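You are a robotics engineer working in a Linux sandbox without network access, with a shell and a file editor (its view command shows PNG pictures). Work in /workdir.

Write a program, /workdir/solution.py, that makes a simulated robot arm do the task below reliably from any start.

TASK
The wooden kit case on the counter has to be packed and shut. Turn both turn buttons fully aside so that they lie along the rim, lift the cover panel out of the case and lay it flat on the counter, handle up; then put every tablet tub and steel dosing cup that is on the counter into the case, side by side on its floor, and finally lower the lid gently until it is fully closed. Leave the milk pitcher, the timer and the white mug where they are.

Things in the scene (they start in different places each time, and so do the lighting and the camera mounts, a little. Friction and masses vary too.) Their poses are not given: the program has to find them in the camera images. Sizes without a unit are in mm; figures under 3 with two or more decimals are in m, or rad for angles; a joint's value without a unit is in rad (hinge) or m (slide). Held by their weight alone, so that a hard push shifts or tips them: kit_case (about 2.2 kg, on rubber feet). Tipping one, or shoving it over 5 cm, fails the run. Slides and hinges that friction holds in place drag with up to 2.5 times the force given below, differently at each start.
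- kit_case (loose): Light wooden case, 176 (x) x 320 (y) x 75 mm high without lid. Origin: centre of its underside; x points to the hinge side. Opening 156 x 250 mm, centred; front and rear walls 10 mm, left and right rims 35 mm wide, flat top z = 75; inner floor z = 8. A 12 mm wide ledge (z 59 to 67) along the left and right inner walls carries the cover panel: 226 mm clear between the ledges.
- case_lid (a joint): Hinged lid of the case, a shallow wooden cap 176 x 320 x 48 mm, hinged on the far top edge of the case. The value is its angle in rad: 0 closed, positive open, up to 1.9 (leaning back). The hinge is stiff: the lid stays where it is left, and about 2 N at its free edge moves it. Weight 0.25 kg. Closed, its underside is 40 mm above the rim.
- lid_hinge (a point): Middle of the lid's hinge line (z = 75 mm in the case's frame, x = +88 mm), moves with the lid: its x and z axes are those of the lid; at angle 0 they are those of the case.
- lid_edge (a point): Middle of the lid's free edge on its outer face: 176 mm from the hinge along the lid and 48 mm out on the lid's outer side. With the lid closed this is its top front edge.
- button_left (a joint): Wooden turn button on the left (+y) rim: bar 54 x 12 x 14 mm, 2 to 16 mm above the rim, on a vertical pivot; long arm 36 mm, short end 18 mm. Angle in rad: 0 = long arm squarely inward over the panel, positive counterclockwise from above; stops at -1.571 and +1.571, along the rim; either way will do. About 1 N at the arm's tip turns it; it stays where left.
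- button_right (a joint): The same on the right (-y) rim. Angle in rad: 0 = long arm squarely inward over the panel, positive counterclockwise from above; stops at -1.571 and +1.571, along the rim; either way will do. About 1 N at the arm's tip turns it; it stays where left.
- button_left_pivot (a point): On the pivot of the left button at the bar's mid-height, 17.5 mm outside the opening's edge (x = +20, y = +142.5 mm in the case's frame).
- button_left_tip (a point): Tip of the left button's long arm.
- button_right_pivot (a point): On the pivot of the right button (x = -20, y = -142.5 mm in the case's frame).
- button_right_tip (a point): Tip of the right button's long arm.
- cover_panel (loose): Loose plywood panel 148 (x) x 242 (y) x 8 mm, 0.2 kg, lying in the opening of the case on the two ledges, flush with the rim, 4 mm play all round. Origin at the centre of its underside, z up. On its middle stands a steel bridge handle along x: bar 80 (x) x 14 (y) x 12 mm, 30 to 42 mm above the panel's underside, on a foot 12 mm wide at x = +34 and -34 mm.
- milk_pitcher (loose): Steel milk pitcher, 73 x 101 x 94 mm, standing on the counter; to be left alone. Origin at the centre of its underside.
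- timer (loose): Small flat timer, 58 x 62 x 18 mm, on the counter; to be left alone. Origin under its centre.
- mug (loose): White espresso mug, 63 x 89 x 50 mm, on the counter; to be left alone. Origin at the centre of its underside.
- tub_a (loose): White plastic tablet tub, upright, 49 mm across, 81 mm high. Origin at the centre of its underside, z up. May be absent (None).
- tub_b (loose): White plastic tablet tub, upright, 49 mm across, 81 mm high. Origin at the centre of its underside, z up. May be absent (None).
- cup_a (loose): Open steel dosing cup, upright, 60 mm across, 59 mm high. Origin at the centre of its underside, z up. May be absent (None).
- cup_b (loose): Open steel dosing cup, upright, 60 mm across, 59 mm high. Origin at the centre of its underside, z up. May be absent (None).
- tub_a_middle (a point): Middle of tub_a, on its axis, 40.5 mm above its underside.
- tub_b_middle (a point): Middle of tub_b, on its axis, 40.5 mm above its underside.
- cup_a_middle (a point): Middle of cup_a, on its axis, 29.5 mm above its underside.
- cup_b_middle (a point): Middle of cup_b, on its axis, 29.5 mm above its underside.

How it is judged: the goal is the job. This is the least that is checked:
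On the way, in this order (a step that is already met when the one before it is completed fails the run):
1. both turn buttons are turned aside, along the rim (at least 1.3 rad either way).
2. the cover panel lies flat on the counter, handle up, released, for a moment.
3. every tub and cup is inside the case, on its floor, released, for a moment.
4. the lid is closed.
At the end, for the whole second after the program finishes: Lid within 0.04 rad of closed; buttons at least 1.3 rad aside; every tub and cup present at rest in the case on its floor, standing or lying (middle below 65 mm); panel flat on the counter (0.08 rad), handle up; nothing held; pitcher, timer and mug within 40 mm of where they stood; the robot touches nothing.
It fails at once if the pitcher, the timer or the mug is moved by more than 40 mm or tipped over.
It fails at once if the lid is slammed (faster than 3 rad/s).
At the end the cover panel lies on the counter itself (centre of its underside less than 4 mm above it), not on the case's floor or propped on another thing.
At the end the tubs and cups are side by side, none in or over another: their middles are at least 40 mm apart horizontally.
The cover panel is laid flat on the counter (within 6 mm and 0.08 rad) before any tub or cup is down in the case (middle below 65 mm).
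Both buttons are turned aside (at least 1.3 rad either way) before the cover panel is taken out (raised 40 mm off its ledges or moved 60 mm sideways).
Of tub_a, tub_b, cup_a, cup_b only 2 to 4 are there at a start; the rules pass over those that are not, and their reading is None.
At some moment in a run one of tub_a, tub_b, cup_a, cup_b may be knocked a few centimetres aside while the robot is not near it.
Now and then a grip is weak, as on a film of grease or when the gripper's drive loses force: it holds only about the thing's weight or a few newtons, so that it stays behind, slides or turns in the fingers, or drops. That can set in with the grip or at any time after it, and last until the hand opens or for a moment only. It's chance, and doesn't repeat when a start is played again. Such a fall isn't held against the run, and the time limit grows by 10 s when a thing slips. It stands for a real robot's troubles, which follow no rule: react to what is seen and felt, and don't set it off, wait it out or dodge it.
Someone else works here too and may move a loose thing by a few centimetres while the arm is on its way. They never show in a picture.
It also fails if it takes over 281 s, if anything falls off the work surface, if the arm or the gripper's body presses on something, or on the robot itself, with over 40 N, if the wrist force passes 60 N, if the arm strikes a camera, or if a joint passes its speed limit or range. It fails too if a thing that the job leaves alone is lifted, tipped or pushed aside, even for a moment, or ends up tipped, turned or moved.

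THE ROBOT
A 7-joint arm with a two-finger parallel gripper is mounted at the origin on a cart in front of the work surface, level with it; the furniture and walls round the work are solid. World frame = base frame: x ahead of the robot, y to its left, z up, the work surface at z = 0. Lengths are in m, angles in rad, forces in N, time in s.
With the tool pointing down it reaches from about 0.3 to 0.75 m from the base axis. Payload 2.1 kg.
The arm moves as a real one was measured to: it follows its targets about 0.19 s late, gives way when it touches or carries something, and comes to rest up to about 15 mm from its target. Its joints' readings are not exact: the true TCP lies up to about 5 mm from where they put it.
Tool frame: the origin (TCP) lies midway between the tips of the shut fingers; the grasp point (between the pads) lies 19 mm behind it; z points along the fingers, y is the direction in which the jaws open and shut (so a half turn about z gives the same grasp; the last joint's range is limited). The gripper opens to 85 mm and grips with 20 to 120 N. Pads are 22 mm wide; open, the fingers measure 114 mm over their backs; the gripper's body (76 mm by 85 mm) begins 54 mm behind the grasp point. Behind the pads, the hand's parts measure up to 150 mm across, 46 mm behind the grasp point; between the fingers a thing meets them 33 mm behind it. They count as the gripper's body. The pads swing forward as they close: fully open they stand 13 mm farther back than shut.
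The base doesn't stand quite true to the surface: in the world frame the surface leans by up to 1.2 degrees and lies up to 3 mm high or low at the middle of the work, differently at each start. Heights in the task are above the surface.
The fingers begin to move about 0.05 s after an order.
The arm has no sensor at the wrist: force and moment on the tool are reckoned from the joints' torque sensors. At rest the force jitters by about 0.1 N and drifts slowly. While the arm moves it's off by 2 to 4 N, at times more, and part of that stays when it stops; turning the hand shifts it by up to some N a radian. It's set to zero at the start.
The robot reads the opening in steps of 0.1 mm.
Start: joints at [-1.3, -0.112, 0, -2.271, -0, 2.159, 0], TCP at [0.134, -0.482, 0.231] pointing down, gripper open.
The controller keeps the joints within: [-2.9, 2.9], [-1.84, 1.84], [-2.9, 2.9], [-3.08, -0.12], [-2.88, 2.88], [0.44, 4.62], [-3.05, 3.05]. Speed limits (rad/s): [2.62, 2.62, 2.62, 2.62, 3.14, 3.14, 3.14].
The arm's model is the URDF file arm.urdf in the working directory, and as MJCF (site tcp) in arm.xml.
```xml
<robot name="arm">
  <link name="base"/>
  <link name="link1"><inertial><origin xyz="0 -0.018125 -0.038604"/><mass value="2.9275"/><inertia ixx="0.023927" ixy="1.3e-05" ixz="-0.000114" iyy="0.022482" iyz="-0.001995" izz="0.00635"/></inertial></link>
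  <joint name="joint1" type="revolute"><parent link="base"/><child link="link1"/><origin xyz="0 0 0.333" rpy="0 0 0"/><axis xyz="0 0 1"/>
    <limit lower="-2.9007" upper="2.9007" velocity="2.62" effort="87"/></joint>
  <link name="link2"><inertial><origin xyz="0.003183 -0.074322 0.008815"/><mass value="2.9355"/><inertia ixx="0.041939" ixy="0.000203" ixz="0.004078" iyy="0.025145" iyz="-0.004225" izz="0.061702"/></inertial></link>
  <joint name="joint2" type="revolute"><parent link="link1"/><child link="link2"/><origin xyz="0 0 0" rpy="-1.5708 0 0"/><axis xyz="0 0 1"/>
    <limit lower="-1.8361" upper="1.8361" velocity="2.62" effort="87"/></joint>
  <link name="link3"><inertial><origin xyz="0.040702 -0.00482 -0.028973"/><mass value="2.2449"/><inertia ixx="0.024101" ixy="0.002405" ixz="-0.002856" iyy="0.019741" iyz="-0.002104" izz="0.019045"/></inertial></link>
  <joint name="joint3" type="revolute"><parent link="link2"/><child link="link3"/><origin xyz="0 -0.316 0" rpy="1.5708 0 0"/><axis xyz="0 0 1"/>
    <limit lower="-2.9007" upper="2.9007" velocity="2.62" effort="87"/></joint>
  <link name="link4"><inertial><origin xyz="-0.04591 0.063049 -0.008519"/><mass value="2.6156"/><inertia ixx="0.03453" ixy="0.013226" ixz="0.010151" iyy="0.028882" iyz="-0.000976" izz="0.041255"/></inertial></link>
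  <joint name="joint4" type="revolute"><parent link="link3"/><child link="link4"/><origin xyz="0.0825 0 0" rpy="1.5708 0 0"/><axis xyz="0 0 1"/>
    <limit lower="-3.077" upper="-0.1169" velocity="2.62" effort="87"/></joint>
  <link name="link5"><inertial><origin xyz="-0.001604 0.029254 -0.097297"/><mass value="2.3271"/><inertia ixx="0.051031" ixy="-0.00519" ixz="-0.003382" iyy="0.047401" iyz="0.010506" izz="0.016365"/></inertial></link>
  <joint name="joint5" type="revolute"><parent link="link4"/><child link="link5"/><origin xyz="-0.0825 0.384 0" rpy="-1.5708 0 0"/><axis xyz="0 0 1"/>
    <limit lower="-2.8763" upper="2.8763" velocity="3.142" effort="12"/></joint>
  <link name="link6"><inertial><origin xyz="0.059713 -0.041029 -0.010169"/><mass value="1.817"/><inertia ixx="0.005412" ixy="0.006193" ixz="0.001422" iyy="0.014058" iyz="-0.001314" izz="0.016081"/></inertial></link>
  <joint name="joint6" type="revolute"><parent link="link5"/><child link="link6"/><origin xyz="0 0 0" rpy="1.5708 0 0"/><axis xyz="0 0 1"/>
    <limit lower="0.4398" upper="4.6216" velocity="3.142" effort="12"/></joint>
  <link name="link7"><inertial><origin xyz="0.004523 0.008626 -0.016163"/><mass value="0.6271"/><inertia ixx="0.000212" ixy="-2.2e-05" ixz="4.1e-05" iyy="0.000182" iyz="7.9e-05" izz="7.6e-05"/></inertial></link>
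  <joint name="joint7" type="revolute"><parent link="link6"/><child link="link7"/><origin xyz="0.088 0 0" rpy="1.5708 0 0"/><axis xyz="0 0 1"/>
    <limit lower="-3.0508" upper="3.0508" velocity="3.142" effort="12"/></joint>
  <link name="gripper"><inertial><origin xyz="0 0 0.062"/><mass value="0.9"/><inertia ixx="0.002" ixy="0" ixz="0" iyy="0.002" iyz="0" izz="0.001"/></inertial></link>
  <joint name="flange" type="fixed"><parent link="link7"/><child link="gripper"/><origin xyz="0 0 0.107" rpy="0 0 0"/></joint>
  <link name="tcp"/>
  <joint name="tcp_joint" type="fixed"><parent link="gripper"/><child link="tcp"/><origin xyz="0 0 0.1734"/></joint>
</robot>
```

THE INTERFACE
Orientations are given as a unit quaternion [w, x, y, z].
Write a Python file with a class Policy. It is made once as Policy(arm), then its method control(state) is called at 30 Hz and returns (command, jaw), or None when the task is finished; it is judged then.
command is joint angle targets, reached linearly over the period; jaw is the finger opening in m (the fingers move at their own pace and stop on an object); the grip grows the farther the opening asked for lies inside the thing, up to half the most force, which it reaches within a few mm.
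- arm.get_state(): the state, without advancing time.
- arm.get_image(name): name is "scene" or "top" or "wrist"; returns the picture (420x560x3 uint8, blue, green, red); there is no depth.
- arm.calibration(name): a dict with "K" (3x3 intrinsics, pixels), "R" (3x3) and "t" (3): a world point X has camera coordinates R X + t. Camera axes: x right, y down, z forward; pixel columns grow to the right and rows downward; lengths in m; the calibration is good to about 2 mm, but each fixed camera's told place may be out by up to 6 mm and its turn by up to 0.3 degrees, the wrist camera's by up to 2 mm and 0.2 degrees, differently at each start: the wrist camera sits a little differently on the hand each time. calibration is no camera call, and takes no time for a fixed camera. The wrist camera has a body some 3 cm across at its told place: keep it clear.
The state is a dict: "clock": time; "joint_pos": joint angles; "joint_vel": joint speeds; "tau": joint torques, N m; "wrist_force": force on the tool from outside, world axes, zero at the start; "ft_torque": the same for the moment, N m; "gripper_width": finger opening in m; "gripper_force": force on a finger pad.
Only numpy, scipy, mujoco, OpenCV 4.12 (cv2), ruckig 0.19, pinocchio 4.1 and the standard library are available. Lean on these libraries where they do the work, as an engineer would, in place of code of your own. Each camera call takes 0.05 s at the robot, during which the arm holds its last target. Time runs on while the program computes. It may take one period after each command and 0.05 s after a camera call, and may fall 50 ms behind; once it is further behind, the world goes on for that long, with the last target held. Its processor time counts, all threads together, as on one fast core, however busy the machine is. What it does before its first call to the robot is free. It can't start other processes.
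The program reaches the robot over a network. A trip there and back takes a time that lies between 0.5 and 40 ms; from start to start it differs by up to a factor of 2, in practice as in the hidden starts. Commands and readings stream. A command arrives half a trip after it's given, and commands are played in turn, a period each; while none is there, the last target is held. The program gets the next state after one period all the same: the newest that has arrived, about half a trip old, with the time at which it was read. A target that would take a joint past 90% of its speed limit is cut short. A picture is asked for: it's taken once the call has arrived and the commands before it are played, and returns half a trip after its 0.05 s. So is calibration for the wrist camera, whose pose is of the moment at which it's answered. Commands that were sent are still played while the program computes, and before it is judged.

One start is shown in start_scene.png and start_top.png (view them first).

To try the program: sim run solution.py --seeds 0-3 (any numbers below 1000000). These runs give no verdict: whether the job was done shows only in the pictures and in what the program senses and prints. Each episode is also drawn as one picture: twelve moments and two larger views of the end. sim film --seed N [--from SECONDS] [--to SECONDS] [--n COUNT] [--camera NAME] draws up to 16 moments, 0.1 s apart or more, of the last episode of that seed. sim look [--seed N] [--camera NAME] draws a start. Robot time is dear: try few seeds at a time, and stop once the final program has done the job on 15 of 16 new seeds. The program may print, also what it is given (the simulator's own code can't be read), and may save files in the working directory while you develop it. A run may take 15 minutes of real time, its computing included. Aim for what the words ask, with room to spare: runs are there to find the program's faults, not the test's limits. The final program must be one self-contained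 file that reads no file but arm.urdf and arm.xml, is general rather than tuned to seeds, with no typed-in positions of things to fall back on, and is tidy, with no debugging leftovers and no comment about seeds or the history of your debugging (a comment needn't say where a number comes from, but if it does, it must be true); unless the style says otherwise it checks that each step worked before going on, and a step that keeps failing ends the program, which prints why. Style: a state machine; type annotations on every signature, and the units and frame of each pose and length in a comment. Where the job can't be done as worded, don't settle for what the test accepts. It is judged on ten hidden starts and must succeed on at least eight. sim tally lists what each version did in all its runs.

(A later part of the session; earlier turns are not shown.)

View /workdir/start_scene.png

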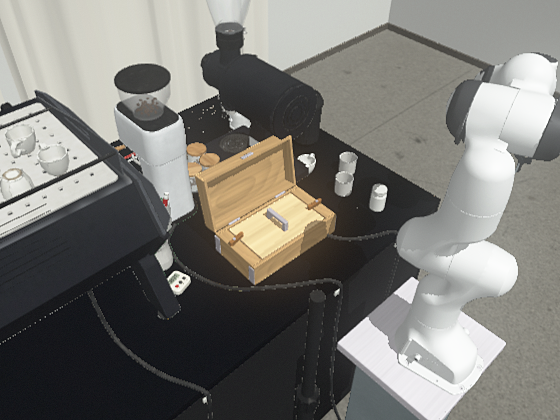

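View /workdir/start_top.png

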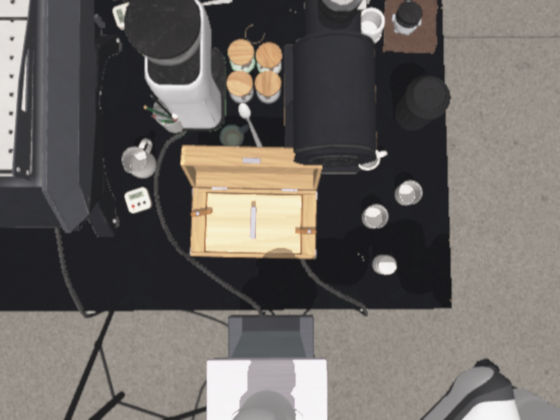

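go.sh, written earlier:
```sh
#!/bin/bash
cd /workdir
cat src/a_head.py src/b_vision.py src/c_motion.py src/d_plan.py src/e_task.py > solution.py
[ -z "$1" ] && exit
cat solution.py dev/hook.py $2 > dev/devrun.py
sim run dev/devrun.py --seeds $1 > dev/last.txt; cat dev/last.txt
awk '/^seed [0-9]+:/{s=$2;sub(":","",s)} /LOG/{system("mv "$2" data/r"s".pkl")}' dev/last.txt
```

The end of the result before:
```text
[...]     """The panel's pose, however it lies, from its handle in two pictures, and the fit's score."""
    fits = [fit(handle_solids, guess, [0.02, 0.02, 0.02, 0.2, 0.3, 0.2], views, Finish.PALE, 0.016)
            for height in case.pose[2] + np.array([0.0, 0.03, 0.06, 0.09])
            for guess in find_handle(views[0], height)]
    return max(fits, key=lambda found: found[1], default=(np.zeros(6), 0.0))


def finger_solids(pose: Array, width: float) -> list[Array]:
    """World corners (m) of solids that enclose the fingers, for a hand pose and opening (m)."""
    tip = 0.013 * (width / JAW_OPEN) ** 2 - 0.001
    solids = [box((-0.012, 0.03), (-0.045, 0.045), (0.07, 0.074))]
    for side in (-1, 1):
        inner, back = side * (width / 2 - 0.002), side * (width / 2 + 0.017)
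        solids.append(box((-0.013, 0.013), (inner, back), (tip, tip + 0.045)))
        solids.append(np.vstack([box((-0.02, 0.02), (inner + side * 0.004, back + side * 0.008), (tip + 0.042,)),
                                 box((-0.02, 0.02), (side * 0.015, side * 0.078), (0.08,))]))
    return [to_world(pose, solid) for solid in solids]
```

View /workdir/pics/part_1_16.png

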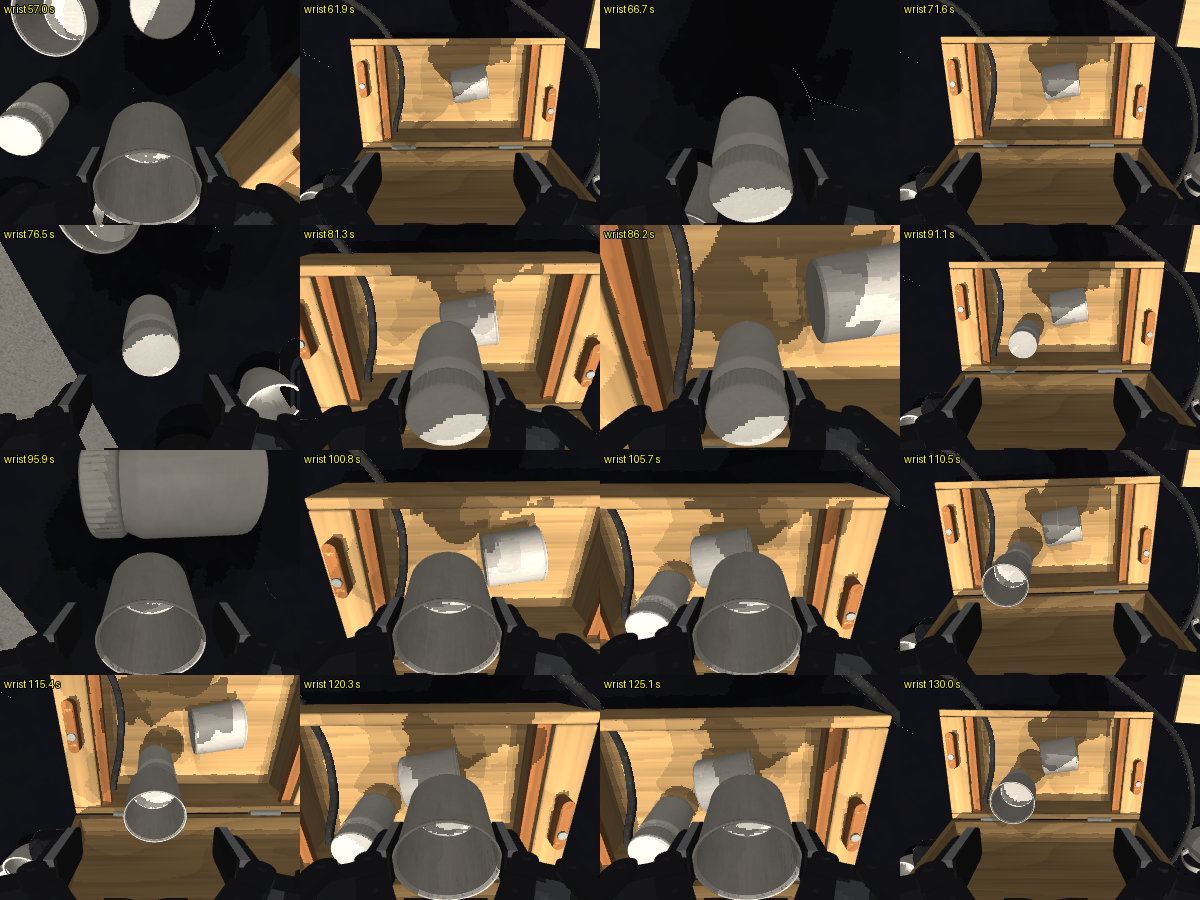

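```bash
cd /workdir && PYTHONPATH=dev python3 - <<'E'
from ed import ed
ed('d_plan.py', ("""    body = to_world(grasp.held, grasp.kind.corners[::2])
""","""    surface = grasp.kind.corners[::2]
    body = to_world(grasp.held, np.vstack([surface, np.zeros(3)]))     # a cup's rings could go round a tub
"""))
ed('e_task.py', ("""            self.grasp.blocked = True
""","""            self.grasp.blocked = True       # avoid the place, as if a tub stood there
            self.stowed.append(Item(TUB, np.r_[place + UP * TUB.height / 2, 0.0, 0.0, 0.0], 0.0))
"""))
E
cat src/c_motion.py; dev/go.sh 16,13,19,20 dev/inject.py
```

```text
# ------------------------------------------------------------------------------------ motion

PERIOD = 1 / 30             # s, one control tick
# The arm's response, fitted to logged moves: springs and dampers on the joints and on the flange,
# dry friction in the joints, and a delay.
JOINT_SPRING = np.array([40.0, 29.0, 47.0, 24.0, 33.0, 24.0, 9.0])    # N m/rad
JOINT_DAMPER = np.array([5.7, 7.1, 6.0, 5.6, 3.3, 2.4, 1.2])          # N m s/rad
JOINT_FRICTION = np.array([0.68, 0.95, 0.6, 0.8, 0.8, 0.6, 0.41])     # N m
FLANGE_SPRING = np.repeat([400.0, 17.0], 3)                           # N/m, N m/rad
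FLANGE_DAMPER = np.repeat([36.0, 2.1], 3)                             # N s/m, N m s/rad
DELAY = 3                   # ticks
FRICTION_SHARE = 0.8        # of the friction is fed forward; all of it would make the joints hunt
SERVO_GAIN = 1.5            # 1/s, of the integral that takes up loads
SERVO_TRIM = 0.06           # rad, limit of that integral
TURN_RADIUS = 0.2           # m of path that a rad of hand rotation counts for
FAST, CARRY, SLOW, TOUCH = 0.35, 0.25, 0.08, 0.025   # m/s
BUMP = 16.0                 # N, change of wrist force that stops any move


def raised(pose: Array, height: float) -> Array:
    """A hand pose moved vertically to a world height (m)."""
    return np.r_[pose[:2], height, pose[3:]]


class Robot:
    """Cartesian moves with a force guard. The generator methods yield once per control tick."""

    def __init__(self) -> None:
        self.model = mujoco.MjModel.from_xml_path("arm.xml")
        self.data = mujoco.MjData(self.model)
        self.state: dict[str, Any] = {}
        self.plan: deque[Array] = deque(maxlen=DELAY + 2)   # rad, the latest planned joint angles
        self.target = np.zeros(6)                      # the planned hand pose
        self.trim = np.zeros(7)                        # rad, the servo's integral
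        self.forces: deque[Array] = deque(maxlen=3)    # N, world frame, the latest wrist forces
        self.unloaded: Array | None = None             # N, the wrist force before a press just made
        self.jaw = JAW_OPEN                            # m, the opening asked for

    def sense(self, state: dict[str, Any]) -> None:
        self.state = state
        self.forces.append(np.asarray(state["wrist_force"]))
        if not self.plan:
            self.hold_here(self.trim)

    def command(self) -> tuple[Array, float]:
        """Joint targets (rad) and jaw opening (m) that make the soft arm follow the plan."""
        before, now, after = self.plan[-3], self.plan[-2], self.plan[-1]
        velocity = (after - before) / (2 * PERIOD)
        error = self.plan[0] - self.state["joint_pos"]
        self.trim += PERIOD * SERVO_GAIN * (error - np.clip(error, -0.0005, 0.0005))
        self.trim = np.clip(self.trim, -SERVO_TRIM, SERVO_TRIM)

        self.data.qpos[:] = now
        mujoco.mj_forward(self.model, self.data)
        flange, torque = np.zeros((6, 7)), np.zeros(7)
        mujoco.mj_jacBody(self.model, self.data, flange[:3], flange[3:], self.model.nbody - 1)
        mujoco.mj_mulM(self.model, self.data, torque, (after - 2 * now + before) / PERIOD ** 2)
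        torque += (np.diag(JOINT_DAMPER) + flange.T * FLANGE_DAMPER @ flange) @ velocity
        torque += FRICTION_SHARE * JOINT_FRICTION * np.tanh(velocity / 0.01 + error / 0.003)
        spring = np.diag(JOINT_SPRING) + flange.T * FLANGE_SPRING @ flange
        joints = now + np.linalg.solve(spring, torque) + self.trim
        low, high = self.model.jnt_range.T
        return np.clip(joints, low + 0.05, high - 0.05), self.jaw

    def forward(self, joints: Array) -> tuple[Array, Array]:
        """The TCP (m) and the hand's axes in the world frame, at some joint angles (rad)."""
        self.data.qpos[:] = joints
        mujoco.mj_kinematics(self.model, self.data)
        return self.data.site_xpos[0].copy(), self.data.site_xmat[0].reshape(3, 3) * [1, -1, -1]

    def inverse(self, pose: Array, joints: Array) -> Array:
        """Joint angles (rad) for a hand pose, from nearby ones, with the elbow kept upright."""
        wanted = rotation(pose)
        jacobian = np.zeros((7, 7))
        jacobian[6, 2] = 1.0
        for _ in range(3):
            point, axes = self.forward(joints)
            mujoco.mj_comPos(self.model, self.data)
            mujoco.mj_jacSite(self.model, self.data, jacobian[:3], jacobian[3:6], 0)
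            turn = Rotation.from_matrix(wanted @ axes.T).as_rotvec()
            error = np.r_[pose[:3] - point, turn, -0.05 * joints[2]]
            normal = jacobian.T @ jacobian + 1e-4 * np.eye(7)
            joints = joints + np.linalg.solve(normal, jacobian.T @ error)
        return joints

    @property
    def pose(self) -> Array:
        """The measured hand pose."""
        point, axes = self.forward(self.state["joint_pos"])
        return np.r_[point, Rotation.from_matrix(axes).as_euler("xyz")]

    @property
    def force(self) -> Array:
        """The smoothed wrist force (N, world frame)."""
        return np.mean(self.forces, axis=0)

    @property
    def width(self) -> float:
        """The measured jaw opening (m)."""
        return self.state["gripper_width"]

    def solids(self) -> list[Array]:
        """World corners (m) of convex solids that enclose the arm, to mask it in pictures."""
        tcp, _ = self.forward(self.state["joint_pos"])
        joints = [*self.data.xpos[1:], tcp]
        cube = box(*[(-0.07, 0.07)] * 3)
        return [np.vstack([a + cube, b + cube]) for a, b in zip(joints, joints[1:])]

    def hold_here(self, trim: Array) -> None:
        """Drop the plan and stay at the measured pose, with the integral (rad) set back."""
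        self.trim = trim
        self.plan.extend([np.array(self.state["joint_pos"])] * self.plan.maxlen)
        self.target = self.pose

    def wait(self, seconds: float) -> Steps[None]:
        for _ in range(round(seconds / PERIOD)):
            self.plan.append(self.plan[-1])
            yield

    def settle(self, tolerance: float = 0.0015) -> Steps[None]:
        """Wait, a second at most, until the TCP rests within `tolerance` (m) of its target."""
        for _ in range(30):
            yield from self.wait(PERIOD)
            near = np.linalg.norm(self.pose[:3] - self.target[:3]) < tolerance
            if near and np.abs(self.state["joint_vel"]).max() < 0.015:
                return

    def set_jaw(self, opening: float) -> Steps[None]:
        """Ask for an opening (m) and wait until the fingers have stopped."""
        self.jaw = float(np.clip(opening, 0.0, JAW_OPEN))
        yield from self.wait(0.2)
        for _ in range(15):
            before = self.width
            yield from self.wait(0.1)
            if abs(self.width - before) < 0.0004:
                return

    def move(self, waypoints: Sequence[Array], speed: float = FAST, limit: float = BUMP,
             along: Array | None = None, abort: Callable[[], bool] | None = None,
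             ) -> Steps[bool]:
        """Pass through hand poses at `speed` (m/s); return whether the last one was reached.

        The move stops early when `abort` says so, when the wrist force has changed by BUMP, or
        when it has grown by `limit` (N) in the direction `along` (unit vector, world frame).
        """
        force, trim = self.force if self.unloaded is None else self.unloaded, self.trim.copy()
        self.unloaded = None
        for pose in time_path([self.target, *waypoints], speed):
            change = self.force - force
            if np.linalg.norm(change) > BUMP or (along is not None and change @ along > limit):
                self.hold_here(trim)
                return False
            if abort is not None and abort():
                return False
            self.target = pose
            self.plan.append(self.inverse(pose, self.plan[-1]))
            yield
        return True

    def press(self, waypoints: Sequence[Array], speed: float, limit: float, along: Array) -> Steps[bool]:
        """Move into contact as in `move`, then stop pushing; return whether it was felt."""
        force, trim = self.force, self.trim.copy()
        felt = not (yield from self.move(waypoints, speed, limit, along))
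        if not felt:
            yield from self.wait(0.2)
            self.hold_here(trim)
        yield from self.wait(0.15)
        self.unloaded = force
        return felt


def time_path(waypoints: Sequence[Array], speed: float) -> Array:
    """One hand pose per tick along a polyline of hand poses, at `speed` (m/s), corners rounded."""
    points = np.array(waypoints)
    steps = np.diff(points, axis=0) * np.repeat([1, TURN_RADIUS], 3)
    lengths = np.r_[0.0, np.cumsum(np.linalg.norm(steps, axis=1) + 1e-6)]
    request, profile = ruckig.InputParameter(1), ruckig.Trajectory(1)
    request.current_position, request.target_position = [0.0], [lengths[-1]]
    request.max_velocity, request.max_acceleration, request.max_jerk = [speed], [0.8], [6.0]
    ruckig.Ruckig(1).calculate(request, profile)
    times = np.arange(-2 * PERIOD, profile.duration + 4 * PERIOD, PERIOD)
    travel = [profile.at_time(t)[0][0] for t in np.clip(times, 0.0, profile.duration)]
    path = np.column_stack([np.interp(travel, lengths, column) for column in points.T])
    return ndimage.uniform_filter1d(path, 7, axis=0, mode="nearest")


seed 16: ran (236.81 s, 25.38 s of it while the program computed)
  peaks (forces smoothed over 0.04 s; joint_speed as a share of its limit): {'wrist_N': 21.61, 'joint_speed': 0.73}; upsets: ['tub_a was moved 20 mm at 6.6 s']
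  printed:
       4.7 s  found the case and tub, tub, cup, cup
      24.8 s  buttons at 1.56 and 1.57 rad
           inject at 30.4 for 0.35
      30.9 s  LAY_PANEL: the panel slipped out of the fingers
      33.6 s  CHECK_PANEL: the panel is not flat on the counter
      40.3 s  LAY_PANEL: the grip weakened
      43.9 s  CHECK_PANEL: the panel is not flat on the counter
      57.4 s  CHECK_PANEL: the panel is not flat on the counter
      69.6 s  the panel lies flat on the counter
      86.3 s  set a cup down in the case
           inject at 96.9 for 0.35
      97.4 s  STOW_ITEM: the tub slipped out of the fingers
           inject at 107.7 for 0.35
     108.2 s  STOW_ITEM: the tub slipped out of the fingers
           inject at 119.8 for 0.14
     120.1 s  STOW_ITEM: the tub slipped out of the fingers
     137.5 s  set a tub down in the case
     154.4 s  set a cup down in the case
     173.3 s  STOW_ITEM: something is in the tub's way
     179.4 s  set a tub down in the case
     195.0 s  STOW_ITEM: something is in the tub's way
     201.7 s  set a tub down in the case
     208.3 s  INSPECT_CASE: only 3 of 4 items are seen
     215.1 s  INSPECT_CASE: only 3 of 4 items are seen
     221.7 s  INSPECT_CASE: only 3 of 4 items are seen
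     228.3 s  INSPECT_CASE: only 3 of 4 items are seen
     234.9 s  INSPECT_CASE: only 3 of 4 items are seen
     234.9 s  giving up: INSPECT_CASE failed 5 times
    LOG /workdir/data/run_5414425696.pkl
seed 13: ran (153.54 s, 8.08 s of it while the program computed)
  peaks (forces smoothed over 0.04 s; joint_speed as a share of its limit): {'wrist_N': 9.34, 'joint_speed': 0.47}; upsets: ['tub_a knocked at 50.0 s', 'tub_a was moved 32 mm at 62.9 s']
  printed:
       4.8 s  found the case and cup, tub, tub, cup
      25.0 s  buttons at 1.58 and 1.57 rad
           inject at 31.0 for 0.14
      31.2 s  LAY_PANEL: the panel slipped out of the fingers
      34.0 s  CHECK_PANEL: the panel is not flat on the counter
      41.8 s  LAY_PANEL: the grip weakened
      45.5 s  CHECK_PANEL: the panel is not flat on the counter
      58.6 s  the panel lies flat on the counter
           inject at 69.5 for 0.35
      70.0 s  STOW_ITEM: the tub slipped out of the fingers
           inject at 79.9 for 0.10
           inject at 87.1 for 0.10
      85.1 s  set a tub down in the case
     103.2 s  set a tub down in the case
     119.8 s  set a cup down in the case
     136.3 s  set a cup down in the case
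     138.8 s  4 items are in the case, none on the counter
     151.8 s  done: 4 items packed, lid closed
    LOG /workdir/data/run_5264913110.pkl
seed 19: ran (105.37 s, 5.48 s of it while the program computed)
  peaks (forces smoothed over 0.04 s; joint_speed as a share of its limit): {'wrist_N': 10.57, 'joint_speed': 0.64}; upsets: ['cup_b knocked at 12.7 s']
  printed:
       5.2 s  found the case and cup, cup
      24.9 s  buttons at 1.57 and 1.57 rad
           inject at 31.1 for 0.10
      31.4 s  LAY_PANEL: the panel slipped out of the fingers
      34.1 s  the panel lies flat on the counter
           inject at 45.6 for 0.35
      46.1 s  STOW_ITEM: the cup slipped out of the fingers
           inject at 57.8 for 0.35
      58.8 s  STOW_ITEM: the grip weakened
           inject at 71.7 for 0.14
      72.0 s  STOW_ITEM: the cup slipped out of the fingers
      88.6 s  set a cup down in the case
      91.1 s  2 items are in the case, none on the counter
     103.7 s  done: 2 items packed, lid closed
    LOG /workdir/data/run_5226227640.pkl
seed 20: ran (109.25 s, 4.83 s of it while the program computed)
  peaks (forces smoothed over 0.04 s; joint_speed as a share of its limit): {'wrist_N': 12.5, 'joint_speed': 0.64}; upsets: ['tub_b was moved 26 mm at 49.7 s']
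  printed:
       4.6 s  found the case and tub, cup
      23.3 s  buttons at 1.56 and 1.56 rad
           inject at 28.8 for 0.35
      28.7 s  LAY_PANEL: the grip weakened
      32.1 s  CHECK_PANEL: the panel is not flat on the counter
      45.9 s  the panel lies flat on the counter
           inject at 63.6 for 0.35
      61.5 s  set a tub down in the case
           inject at 71.9 for 0.14
      72.2 s  STOW_ITEM: the cup slipped out of the fingers
           inject at 94.2 for 0.35
      92.4 s  set a cup down in the case
      94.8 s  2 items are in the case, none on the counter
     107.5 s  done: 2 items packed, lid closed
    LOG /workdir/data/run_5227522179.pkl
seed 13 drawn, picture: /workdir/pics/film_49_13.png
seed 16 drawn, picture: /workdir/pics/film_49_16.png
seed 19 drawn, picture: /workdir/pics/film_49_19.png
seed 20 drawn, picture: /workdir/pics/film_49_20.png
4 run
```

```bash
cd /workdir && python3 dev/lib.py 16 135 210 | cut -c1-190
```

View /workdir/pics/w.png

```text
137.2 touch above goal 9.1  local [ 0.0056 -0.0485  0.0157] dF [-1.5336  1.0154  5.6435]
137.5 report >>>>>> set a tub down in the case
139.9 fit_case [ 0.5003  0.0036  0.0025 -0.0085  0.0019 -0.0548] 1.668 1.00
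139.9 identify v2t cup [ 0.4726 -0.3953  0.0353  0.      0.      0.    ] 0.84
139.9 identify v2t cup [0.3297 0.1862 0.0308 0.     0.     0.    ] 0.20
139.9 identify v2t tub [ 0.3854  0.1801  0.0258  0.      1.5708 -0.0727] 0.16
139.9 identify v2t tub [ 0.4068 -0.3561  0.03    0.      1.5708  1.2505] 0.98
139.9 plan_grasp (array([ 0.4755, -0.3964,  0.0274,  0.    , -0.2   , -0.3483]), 0.08399999999999999, 0.031)
139.9 plan_grasp (array([ 0.4058, -0.3591,  0.0146,  0.    , -0.2   , -1.891 ]), 0.07300000000000001, -0.0095)
139.9 identify v1w cup [0.4714 0.0539 0.0399 0.     0.     0.    ] 1.00
139.9 identify v1w tub [ 0.5049 -0.0466  0.0345  0.      1.5708 -0.0569] 0.98
139.9 plan_grasp (array([ 0.4755, -0.3964,  0.0274,  0.    , -0.2   , -0.3483]), 0.08399999999999999, 0.1637)
139.9 plan_slot (array([0.036, 0.04 , 0.008]), 0.0, np.float64(0.008540192420789697))
139.9 plan_grasp (array([ 0.4755, -0.3964,  0.0274,  0.    , -0.2   , -0.3483]), 0.08399999999999999, 0.1637)
143.1 identify v1w cup [ 0.4741 -0.3949  0.036   0.      0.      0.    ] 0.97
143.1 identify v1w tub [ 0.4075 -0.3583  0.0303  0.      1.5708  1.2709] 0.93
   mugtest False [ 0.4741 -0.3949] 0.97 vs 0.73
   mugtest False [ 0.4075 -0.3583] 0.93 vs 0.11
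143.1 plan_grasp (array([ 0.4771, -0.3959,  0.0281,  0.    , -0.2   , -0.3472]), 0.08399999999999999, 0.0318)
146.8 plan_slot (array([0.036, 0.04 , 0.008]), 0.0, np.float64(0.008540192420789697))
   held [ 0.001  -0.0006 -0.001   0.     -0.0054  0.    ] 0.86
   held [ 0.0008 -0.0006 -0.0008  0.     -0.0244  0.    ] 0.89
148.1 held_pose [ 0.001  -0.0006 -0.001   0.     -0.0054  0.    ]
   held [ 0.0003 -0.0001 -0.0003  0.     -0.0064  0.    ] 0.80
   held [-0.     -0.0001  0.      0.     -0.034   0.    ] 0.82
150.3 held_pose [ 0.0003 -0.0001 -0.0003  0.     -0.0064  0.    ]
150.3 fit_case [ 0.5013  0.0072  0.0025 -0.0085  0.0019 -0.0485] 1.668 0.98
150.3 identify v1w cup [0.4735 0.0586 0.0392 0.     0.     0.    ] 0.97
150.3 plan_slot (array([0.036, 0.036, 0.008]), 0.0, np.float64(0.008668485111213764))
154.1 touch above goal 8.7  local [0.037  0.0368 0.0305] dF [-0.5409 -0.2896  3.1394]
154.4 report >>>>>> set a cup down in the case
156.8 fit_case [ 0.5003  0.0036  0.0025 -0.0085  0.0019 -0.0548] 1.668 1.00
156.8 identify v2t cup [0.3958 0.201  0.0312 0.     1.5708 1.5102] 0.19
156.8 identify v2t cup [0.3401 0.187  0.0313 0.     1.5708 0.9037] 0.23
156.8 identify v2t tub [ 0.4062 -0.3582  0.0301  0.      1.5708  1.2709] 0.98
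156.8 plan_grasp (array([ 0.4052, -0.3612,  0.0147,  0.    , -0.2   , -1.8707]), 0.07300000000000001, 0.1045)
156.8 identify v1w cup [0.4718 0.0538 0.0408 0.     0.     0.    ] 0.97
156.8 identify v1w cup [0.5382 0.0381 0.0399 0.     0.     0.    ] 0.92
156.8 identify v1w tub [ 0.5048 -0.0467  0.0345  0.      1.5708 -0.056 ] 0.98
156.8 plan_grasp (array([ 0.4052, -0.3612,  0.0147,  0.    , -0.2   , -1.8707]), 0.07300000000000001, 0.1045)
156.8 plan_slot (array([-0.048,  0.06 ,  0.008]), 0.0, np.float64(-0.01018156999126657))
156.8 plan_grasp (array([ 0.508 , -0.0469,  0.0192,  0.    , -0.2   , -0.056 ]), 0.063, 0.007)
156.8 plan_slot (array([ 0.008, -0.048,  0.008]), 0.0, np.float64(0.009109846730731369))
156.8 plan_grasp (array([ 0.4749,  0.0543,  0.0329,  0.    , -0.2   ,  0.1568]), 0.08399999999999999, 0.0083)
156.8 plan_slot (array([-0.032,  0.048,  0.008]), 0.0, np.float64(0.009673118398065103))
156.8 plan_grasp (array([ 0.5413,  0.0379,  0.032 ,  0.    , -0.2   , -0.0647]), 0.074, 0.0104)
156.8 plan_slot (array([0.036, 0.04 , 0.008]), 0.0, np.float64(0.008184649800890127))
156.8 plan_grasp (array([ 0.4052, -0.3612,  0.0147,  0.    , -0.2   , -1.8707]), 0.07300000000000001, 0.1045)
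161.1 identify v1w tub [ 0.372  -0.5185  0.0315  0.      1.5708  0.0154] 0.31
161.1 identify v1w tub [ 0.2631 -0.2486  0.0298  0.      1.5708  1.5417] 0.47
161.1 identify v1w cup [ 0.3001 -0.5207  0.0372  0.      1.5708  3.1188] 0.25
161.1 identify v1w cup [ 0.5703 -0.5216  0.0367  0.      1.5708  0.0102] 0.44
161.1 identify v1w tub [ 0.4046 -0.3622  0.0297  0.      1.5708  1.2564] 1.00
   mugtest False [ 0.4046 -0.3622] 1.00 vs 0.31
161.1 plan_grasp (array([ 0.4036, -0.3652,  0.0143,  0.    , -0.2   , -1.8852]), 0.07300000000000001, 0.07)
165.3 plan_slot (array([-0.048,  0.06 ,  0.008]), 0.0, np.float64(-0.01018156999126657))
   held [-0.001  -0.0005  0.0026  0.      0.0065  0.    ] 0.69
   held [-0.0014 -0.0002  0.0046  0.      0.0386  0.    ] 0.77
167.2 held_pose [-0.001  -0.0005  0.0026  0.      0.0065  0.    ]
   held [ 0.0002 -0.     -0.0006  0.      0.0113  0.    ] 0.69
   held [-0.0018 -0.0004  0.0021  0.      0.1423  0.    ] 0.56
170.4 held_pose [ 0.0002 -0.     -0.0006  0.      0.0113  0.    ]
170.4 fit_case [ 0.5015  0.0072  0.0025 -0.0085  0.0019 -0.0482] 1.668 1.00
170.4 identify v1w cup [0.4736 0.0589 0.0392 0.     0.     0.    ] 0.84
170.4 plan_slot (array([-0.048,  0.06 ,  0.008]), 0.0, np.float64(-0.011090633550185785))
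173.2 report >>>>>> STOW_ITEM: something is in the tub's way
173.5 plan_slot (array([-0.048,  0.044,  0.008]), 0.0, np.float64(-0.01134896176126617))
   held [-0.0002  0.      0.0008  0.      0.0127  0.    ] 0.67
   held [-0.0012  0.0001  0.0012  0.      0.116   0.    ] 0.73
175.0 held_pose [-0.0002  0.      0.0008  0.      0.0127  0.    ]
   held [-0.0003  0.     -0.0005  0.      0.0143  0.    ] 0.66
   held [-0.0037 -0.0004  0.0024  0.      0.1257  0.    ] 0.42
176.3 held_pose [-0.0003  0.     -0.0005  0.      0.0143  0.    ]
176.3 fit_case [ 0.5013  0.0074  0.0025 -0.0085  0.0019 -0.0479] 1.668 1.00
176.3 identify v1w cup [0.4736 0.0592 0.039  0.     0.     0.    ] 0.83
176.3 plan_slot (array([-0.048,  0.044,  0.008]), 0.0, np.float64(-0.011135348456456307))
179.4 report >>>>>> set a tub down in the case
181.6 fit_case [ 0.5001  0.0035  0.0025 -0.0085  0.0019 -0.0547] 1.668 1.00
181.6 identify v2t tub [ 0.3854  0.1816  0.0257  0.      1.5708 -0.0395] 0.18
181.6 identify v2t cup [0.3411 0.1869 0.0313 0.     1.5708 0.9042] 0.23
181.6 identify v1w cup [0.4784 0.0522 0.0403 0.     0.     0.    ] 0.42
181.6 identify v1w cup [0.5377 0.0381 0.0403 0.     0.     0.    ] 0.81
181.6 identify v1w tub [ 0.5046 -0.0467  0.0344  0.      1.5708 -0.0568] 0.98
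183.3 fit_case [ 0.5006  0.0041  0.0025 -0.0085  0.0019 -0.0542] 1.668 0.90
183.3 identify v2w cup [0.4788 0.0518 0.0412 0.     0.     0.    ] 0.41
183.3 identify_propped tub [0.4623 0.0532 0.0915 0.0602 1.1051 3.1416] 0.70
183.3 plan_grasp (array([ 0.4655,  0.053 ,  0.0761,  0.    , -0.2   , -0.0674]), 0.07300000000000001, 0.0221)
185.4 identify v1w cup [ 0.4965  0.052   0.0428  0.      1.5708 -0.1422] 0.48
185.4 identify v1w cup [0.5394 0.0406 0.0402 0.     0.     0.    ] 0.64
185.4 identify v1w tub [ 0.5077 -0.045   0.034   0.      1.5708 -0.0579] 1.00
185.4 plan_grasp (array([ 0.4636,  0.0553,  0.081 ,  0.    , -0.2   , -0.0727]), 0.07300000000000001, 0.0238)
189.1 plan_slot (array([-0.028,  0.068,  0.008]), 0.4, np.float64(0.0015400463831810943))
   held [-0.0008 -0.0004 -0.0031  0.     -0.0203  0.    ] 0.81
   held [-0.0004 -0.0004 -0.0041  0.     -0.038   0.    ] 0.82
190.6 held_pose [-0.0008 -0.0004 -0.0031  0.     -0.0203  0.    ]
   held [ 0.0001 -0.     -0.0007  0.     -0.0102  0.    ] 0.80
   held [-0.001  -0.0006  0.0021  0.      0.0213  0.    ] 0.68
191.9 held_pose [ 0.0001 -0.     -0.0007  0.     -0.0102  0.    ]
191.9 fit_case [ 0.5016  0.0084  0.0025 -0.0085  0.0019 -0.0475] 1.668 0.98
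191.9 identify v1w cup [0.4803 0.0565 0.039  0.     0.     0.    ] 0.77
191.9 plan_slot (array([0.048, 0.052, 0.008]), 0.0, np.float64(-0.004852500519157151))
195.0 report >>>>>> STOW_ITEM: something is in the tub's way
195.3 plan_slot (array([0.044, 0.036, 0.008]), 0.4, np.float64(-0.008008207906189814))
   held [ 0.0003 -0.     -0.      0.     -0.0046  0.    ] 0.79
   held [ 0.0003 -0.     -0.0001  0.     -0.0066  0.    ] 0.79
196.8 held_pose [ 0.0003 -0.     -0.      0.     -0.0046  0.    ]
   held [-0.     -0.0001 -0.0005  0.     -0.0044  0.    ] 0.74
   held [-0.     -0.0001 -0.0006  0.     -0.0068  0.    ] 0.75
198.2 held_pose [-0.     -0.0001 -0.0005  0.     -0.0044  0.    ]
198.2 fit_case [ 0.5017  0.0082  0.0025 -0.0085  0.0019 -0.0475] 1.668 0.96
198.2 identify v1w cup [0.4804 0.0563 0.0391 0.     0.     0.    ] 0.76
198.2 identify v1w tub [0.5471 0.0526 0.0344 0.     1.5708 0.6126] 0.37
198.2 plan_slot (array([0.044, 0.036, 0.008]), 0.4, np.float64(-0.007964576664951942))
201.7 report >>>>>> set a tub down in the case
203.9 fit_case [ 0.5003  0.0035  0.0025 -0.0085  0.0019 -0.0548] 1.668 1.00
203.9 identify v2t cup [0.3942 0.1998 0.0313 0.     1.5708 1.5929] 0.19
203.9 identify v2t cup [0.3443 0.1871 0.0312 0.     1.5708 0.8856] 0.21
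203.9 identify v1w cup [0.4745 0.0503 0.0406 0.     0.     0.    ] 0.87
203.9 identify v1w cup [0.532  0.0357 0.0406 0.     0.     0.    ] 0.53
203.9 identify v1w tub [ 0.505  -0.0467  0.0345  0.      1.5708 -0.0596] 0.98
205.8 fit_case [ 0.5007  0.004   0.0025 -0.0085  0.0019 -0.0544] 1.668 0.99
205.8 identify v2w cup [0.5327 0.035  0.0418 0.     0.     0.    ] 0.45
205.8 identify_propped cup [ 0.5322  0.0356  0.0543 -0.0353  0.0722  0.    ] 0.44
208.3 identify v2t tub [ 0.315  -0.1416  0.0286  0.      1.5708  2.5669] 0.16
208.3 report >>>>>> INSPECT_CASE: only 3 of 4 items are seen
```

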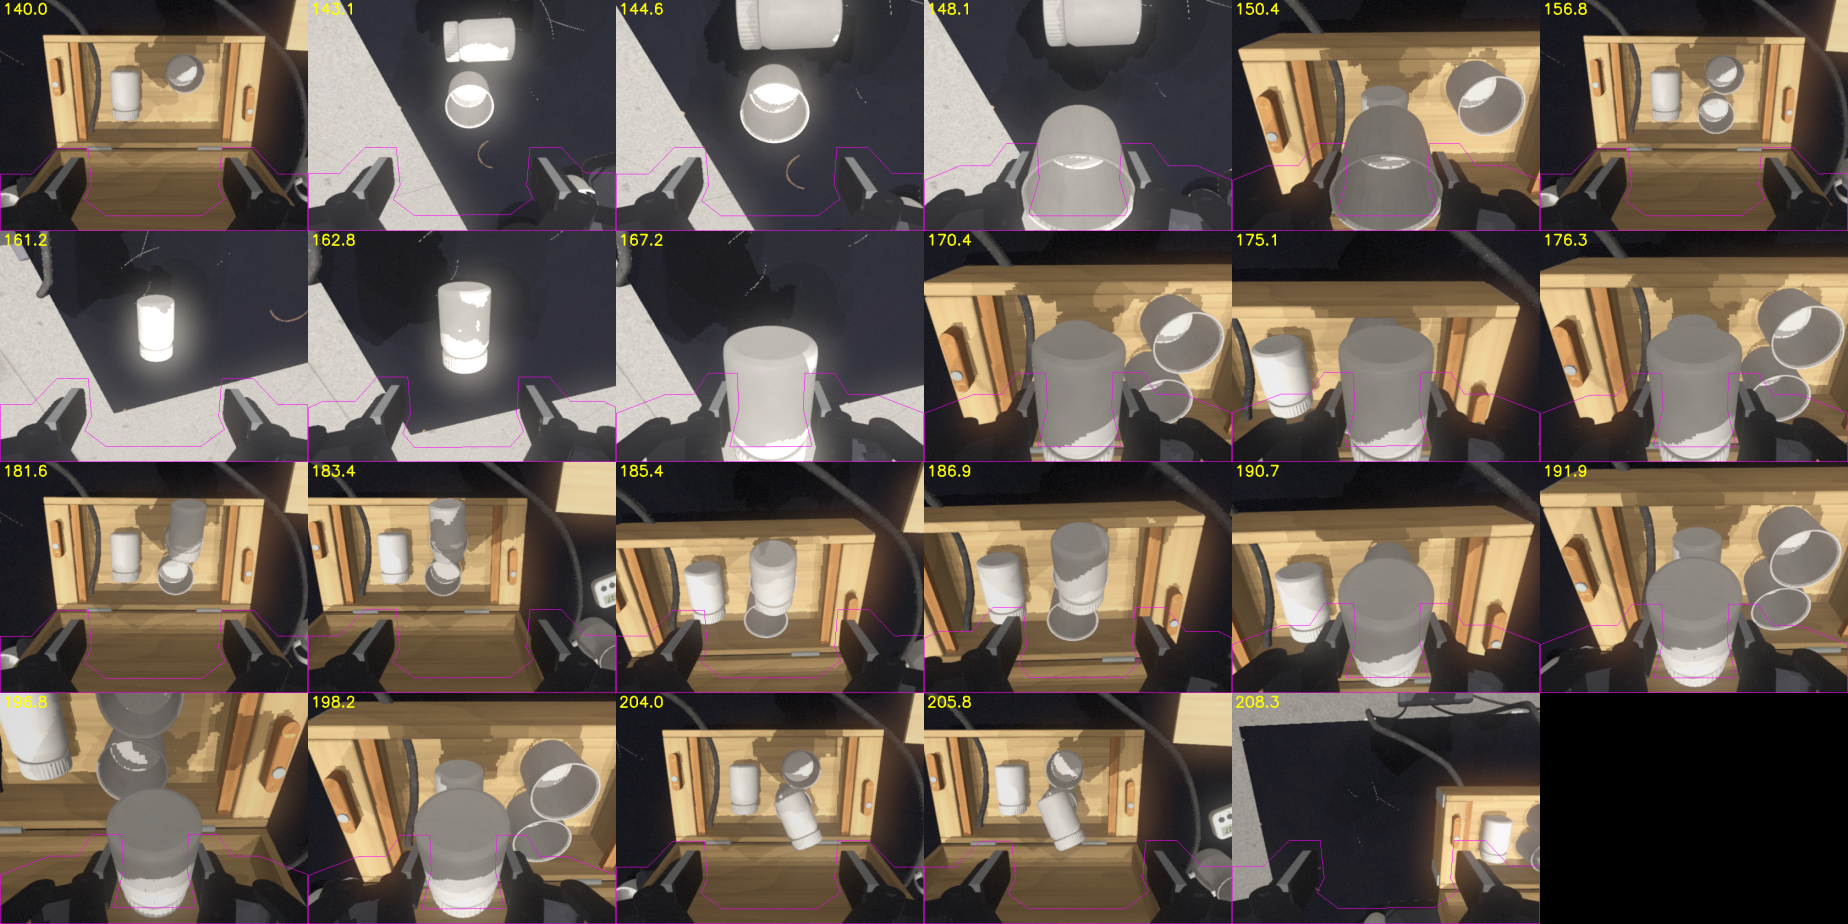

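```bash
cd /workdir && cat > dev/t_pack.py <<'E'
import sys; sys.path.insert(0,'/workdir')
from solution import *
from itertools import permutations
np.set_printoptions(suppress=True,precision=3)
case=Case(np.array([.5,0,0,0,0,0.]),1.7)
def pack(seq,verbose=False):
    stowed=[];out=[]
    for kind,lying in seq:
        it=Item(kind,np.array([.4,-.35,kind.radius if lying else kind.height/2,0,np.pi/2*lying,0.3*lying]),1)
        g=plan_grasp(it,case_columns(case))
        slot,yaw,gap=plan_slot(case,g,stowed)
        hand=resting_pose(g,to_world(case.pose,slot),yaw)
        p=compose(hand,g.held); stowed.append(Item(kind,p,1)); out.append('%s%s(%d,%d,%.1f) %.0f'%(kind.name,'L' if lying else ' ',slot[0]*1e3,slot[1]*1e3,yaw,gap*1e3))
    return out
import time
for ly in [(0,0,0,0),(1,0,0,0),(0,1,0,0),(0,0,1,0),(0,0,0,1),(1,1,0,0),(0,0,1,1),(1,0,1,0),(0,1,0,1)]:
    t=time.time();print(ly,pack(list(zip([TUB,TUB,CUP,CUP],ly))),round(time.time()-t,2))
print(pack([(CUP,0),(TUB,1),(CUP,0),(TUB,0)]))
print(pack([(CUP,0),(CUP,0),(TUB,0),(TUB,1)]))
print(pack([(TUB,0),(CUP,0),(CUP,0),(TUB,1)]))
print(pack([(CUP,0),(CUP,0),(TUB,0),(TUB,0)]))
E
python3 dev/t_pack.py
```

```text
(0, 0, 0, 0) ['tub (36,52,0.0) 17', 'tub (36,-51,0.0) 17', 'cup (-31,48,0.0) 10', 'cup (-31,-47,0.0) 10'] 0.44
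(1, 0, 0, 0) ['tubL(28,48,0.0) 9', 'tub (36,-51,0.0) 17', 'cup (-31,-47,0.0) 10', 'cup (-44,52,0.0) 1'] 0.89
(0, 1, 0, 0) ['tub (36,52,0.0) 17', 'tubL(28,-47,0.0) 9', 'cup (-31,48,0.0) 10', 'cup (-44,-51,0.0) 1'] 0.9
(0, 0, 1, 0) ['tub (36,52,0.0) 17', 'tub (36,-51,0.0) 17', 'cupL(-31,44,0.0) 11', 'cup (-31,-47,0.0) 7'] 0.87
(0, 0, 0, 1) ['tub (36,52,0.0) 17', 'tub (36,-51,0.0) 17', 'cup (-31,48,0.0) 10', 'cupL(-31,-47,0.0) 7'] 0.85
(1, 1, 0, 0) ['tubL(28,48,0.0) 9', 'tubL(28,-47,0.0) 9', 'cup (-39,0,0.0) 7', 'cup (-35,72,0.4) -7'] 1.19
(0, 0, 1, 1) ['tub (36,52,0.0) 17', 'tub (36,-51,0.0) 17', 'cupL(-31,44,0.0) 11', 'cupL(-27,-51,-0.4) 5'] 0.81
(1, 0, 1, 0) ['tubL(28,48,0.0) 9', 'tub (36,-51,0.0) 17', 'cupL(-31,-43,0.0) 11', 'cup (-44,52,0.0) 1'] 0.83
(0, 1, 0, 1) ['tub (36,52,0.0) 17', 'tubL(28,-47,0.0) 9', 'cup (-31,48,0.0) 10', 'cupL(-44,-51,0.0) 2'] 0.85
['cup (-31,48,0.0) 10', 'tubL(28,-47,0.0) 9', 'cup (36,48,0.0) 8', 'tub (-44,-51,0.0) 7']
['cup (-31,48,0.0) 10', 'cup (-31,-47,0.0) 10', 'tub (36,52,0.0) 14', 'tubL(48,-51,0.0) -1']
['tub (36,52,0.0) 17', 'cup (-31,48,0.0) 10', 'cup (-31,-47,0.0) 10', 'tubL(48,-51,0.0) -1']
['cup (-31,48,0.0) 10', 'cup (-31,-47,0.0) 10', 'tub (36,52,0.0) 14', 'tub (36,-51,0.0) 14']
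/workdir/dev/t_pack.py:17: UserWarning: Gimbal lock detected. Setting third angle to zero since it is not possible to uniquely determine all angles.
  t=time.time();print(ly,pack(list(zip([TUB,TUB,CUP,CUP],ly))),round(time.time()-t,2))
/workdir/dev/t_pack.py:18: UserWarning: Gimbal lock detected. Setting third angle to zero since it is not possible to uniquely determine all angles.
  print(pack([(CUP,0),(TUB,1),(CUP,0),(TUB,0)]))
/workdir/dev/t_pack.py:19: UserWarning: Gimbal lock detected. Setting third angle to zero since it is not possible to uniquely determine all angles.
  print(pack([(CUP,0),(CUP,0),(TUB,0),(TUB,1)]))
/workdir/dev/t_pack.py:20: UserWarning: Gimbal lock detected. Setting third angle to zero since it is not possible to uniquely determine all angles.
  print(pack([(TUB,0),(CUP,0),(CUP,0),(TUB,1)]))
```

```bash
cd /workdir && python3 dev/lib.py 16 120 138 | cut -c1-190
```

```text
120.0 report >>>>>> STOW_ITEM: the tub slipped out of the fingers
122.6 fit_case [ 0.5003  0.0036  0.0025 -0.0085  0.0019 -0.0547] 1.668 1.00
122.6 identify v2t cup [ 0.4732 -0.3952  0.0353  0.      0.      0.    ] 0.75
122.6 identify v2t cup [0.3365 0.1814 0.0314 0.     1.5708 0.8911] 0.21
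122.6 identify v2t cup [0.396  0.1932 0.0313 0.     1.5708 1.6254] 0.17
122.6 identify v2t tub [ 0.5461 -0.3705  0.0298  0.      1.5708 -0.2787] 0.95
122.6 identify v2t tub [ 0.4068 -0.3561  0.03    0.      1.5708  1.2503] 0.98
122.6 plan_grasp (array([ 0.4764, -0.3956,  0.0274,  0.    , -0.2   , -0.1479]), 0.08399999999999999, 0.016)
122.6 plan_grasp (array([ 0.5461, -0.3705,  0.0138,  0.    , -0.    , -0.2787]), 0.07300000000000001, 0.0135)
122.6 plan_grasp (array([ 0.4058, -0.3591,  0.0146,  0.    , -0.2   , -1.8913]), 0.07300000000000001, -0.0094)
122.6 identify v1w cup [0.4715 0.0539 0.0397 0.     0.     0.    ] 1.00
122.6 plan_grasp (array([ 0.5492, -0.3714,  0.0144,  0.    , -0.2   , -0.2787]), 0.07300000000000001, 0.1367)
122.6 plan_slot (array([ 0.028, -0.048,  0.008]), 0.0, np.float64(0.009627522547180998))
122.6 plan_grasp (array([ 0.5492, -0.3714,  0.0144,  0.    , -0.2   , -0.2787]), 0.07300000000000001, 0.1046)
125.8 identify v1w cup [ 0.4732 -0.3953  0.0362  0.      0.      0.    ] 0.87
125.8 identify v1w tub [ 0.547  -0.3721  0.029   0.      1.5708 -0.292 ] 0.93
   mugtest False [ 0.4732 -0.3953] 0.87 vs 0.72
   mugtest False [ 0.547  -0.3721] 0.93 vs 0.33
125.8 plan_grasp (array([ 0.547 , -0.3721,  0.013 ,  0.    , -0.    , -0.292 ]), 0.07300000000000001, 0.0142)
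129.7 plan_slot (array([ 0.004, -0.048,  0.008]), 0.0, np.float64(0.010577176330708551))
   held [ 0.0011 -0.0004  0.0007  0.      0.0077  0.    ] 0.94
   held [ 0.0014 -0.0004  0.0007  0.      0.0357  0.    ] 0.95
131.0 held_pose [ 0.0011 -0.0004  0.0007  0.      0.0077  0.    ]
   held [ 0.0007 -0.0001 -0.0001  0.      0.0027  0.    ] 0.82
   held [ 0.0008 -0.0001 -0.0002  0.      0.0221  0.    ] 0.82
133.6 held_pose [ 0.0007 -0.0001 -0.0001  0.      0.0027  0.    ]
133.6 fit_case [ 0.5015  0.0067  0.0025 -0.0085  0.0019 -0.0512] 1.668 1.00
133.6 plan_slot (array([ 0.008, -0.048,  0.008]), 0.0, np.float64(0.01032958319819205))
137.2 touch above goal 9.1  local [ 0.0056 -0.0485  0.0157] dF [-1.5336  1.0154  5.6435]
137.5 report >>>>>> set a tub down in the case
```

```bash
cd /workdir && PYTHONPATH=dev python3 - <<'E'
from ed import ed
ed('d_plan.py', ("0.4 * play + 0.03 * lean","0.4 * play + 0.05 * lean"),
("(0.037 if kind is TUB else -0.032)","(0.037 if kind is TUB else -0.036)"),
("merits = np.minimum(gaps, 0.008) - 0.03 * detour - 0.002 * abs(yaw)","merits = np.minimum(gaps, enough) - 0.06 * detour - 0.002 * abs(yaw)"),
("if gaps[best] > 0.008:","if gaps[best] > enough:"),
("""    options = []
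    for yaw in (0.0, -0.4""","""    enough = 0.008 if abs(grasp.held[4]) < 1.0 else 0.005      # m; a lying item is tucked in closer
    options = []
    for yaw in (0.0, -0.4"""))
E
dev/go.sh; python3 dev/t_pack.py 2>/dev/null
```

```text
(0, 0, 0, 0) ['tub (36,52,0.0) 17', 'tub (36,-51,0.0) 17', 'cup (-35,48,0.0) 10', 'cup (-35,-47,0.0) 10'] 0.42
(1, 0, 0, 0) ['tubL(32,52,0.0) 5', 'tub (36,-51,0.0) 17', 'cup (-35,-47,0.0) 10', 'cup (-44,52,0.0) 4'] 0.83
(0, 1, 0, 0) ['tub (36,52,0.0) 17', 'tubL(32,-51,0.0) 5', 'cup (-35,48,0.0) 10', 'cup (-44,-51,0.0) 4'] 0.87
(0, 0, 1, 0) ['tub (36,52,0.0) 17', 'tub (36,-51,0.0) 17', 'cupL(-35,48,0.0) 7', 'cup (-35,-47,0.0) 10'] 0.41
(0, 0, 0, 1) ['tub (36,52,0.0) 17', 'tub (36,-51,0.0) 17', 'cup (-35,48,0.0) 10', 'cupL(-35,-47,0.0) 7'] 0.4
(1, 1, 0, 0) ['tubL(32,52,0.0) 5', 'tubL(32,-51,0.0) 5', 'cup (-39,8,0.0) 8', 'cup (-35,-67,-0.4) -3'] 1.24
(0, 0, 1, 1) ['tub (36,52,0.0) 17', 'tub (36,-51,0.0) 17', 'cupL(-35,48,0.0) 7', 'cupL(-35,-47,0.0) 7'] 0.37
(1, 0, 1, 0) ['tubL(32,52,0.0) 5', 'tub (36,-51,0.0) 17', 'cupL(-35,-47,0.0) 7', 'cup (-44,52,0.0) 4'] 0.84
(0, 1, 0, 1) ['tub (36,52,0.0) 17', 'tubL(32,-51,0.0) 5', 'cup (-35,48,0.0) 10', 'cupL(-44,-47,0.0) 4'] 0.86
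['cup (-35,48,0.0) 10', 'tubL(32,-51,0.0) 5', 'cup (32,48,0.0) 8', 'tub (-44,-51,0.0) 9']
['cup (-35,48,0.0) 10', 'cup (-35,-47,0.0) 10', 'tub (36,52,0.0) 17', 'tubL(36,-51,0.0) 1']
['tub (36,52,0.0) 17', 'cup (-35,48,0.0) 10', 'cup (-35,-47,0.0) 10', 'tubL(36,-51,0.0) 1']
['cup (-35,48,0.0) 10', 'cup (-35,-47,0.0) 10', 'tub (36,52,0.0) 17', 'tub (36,-51,0.0) 17']
```

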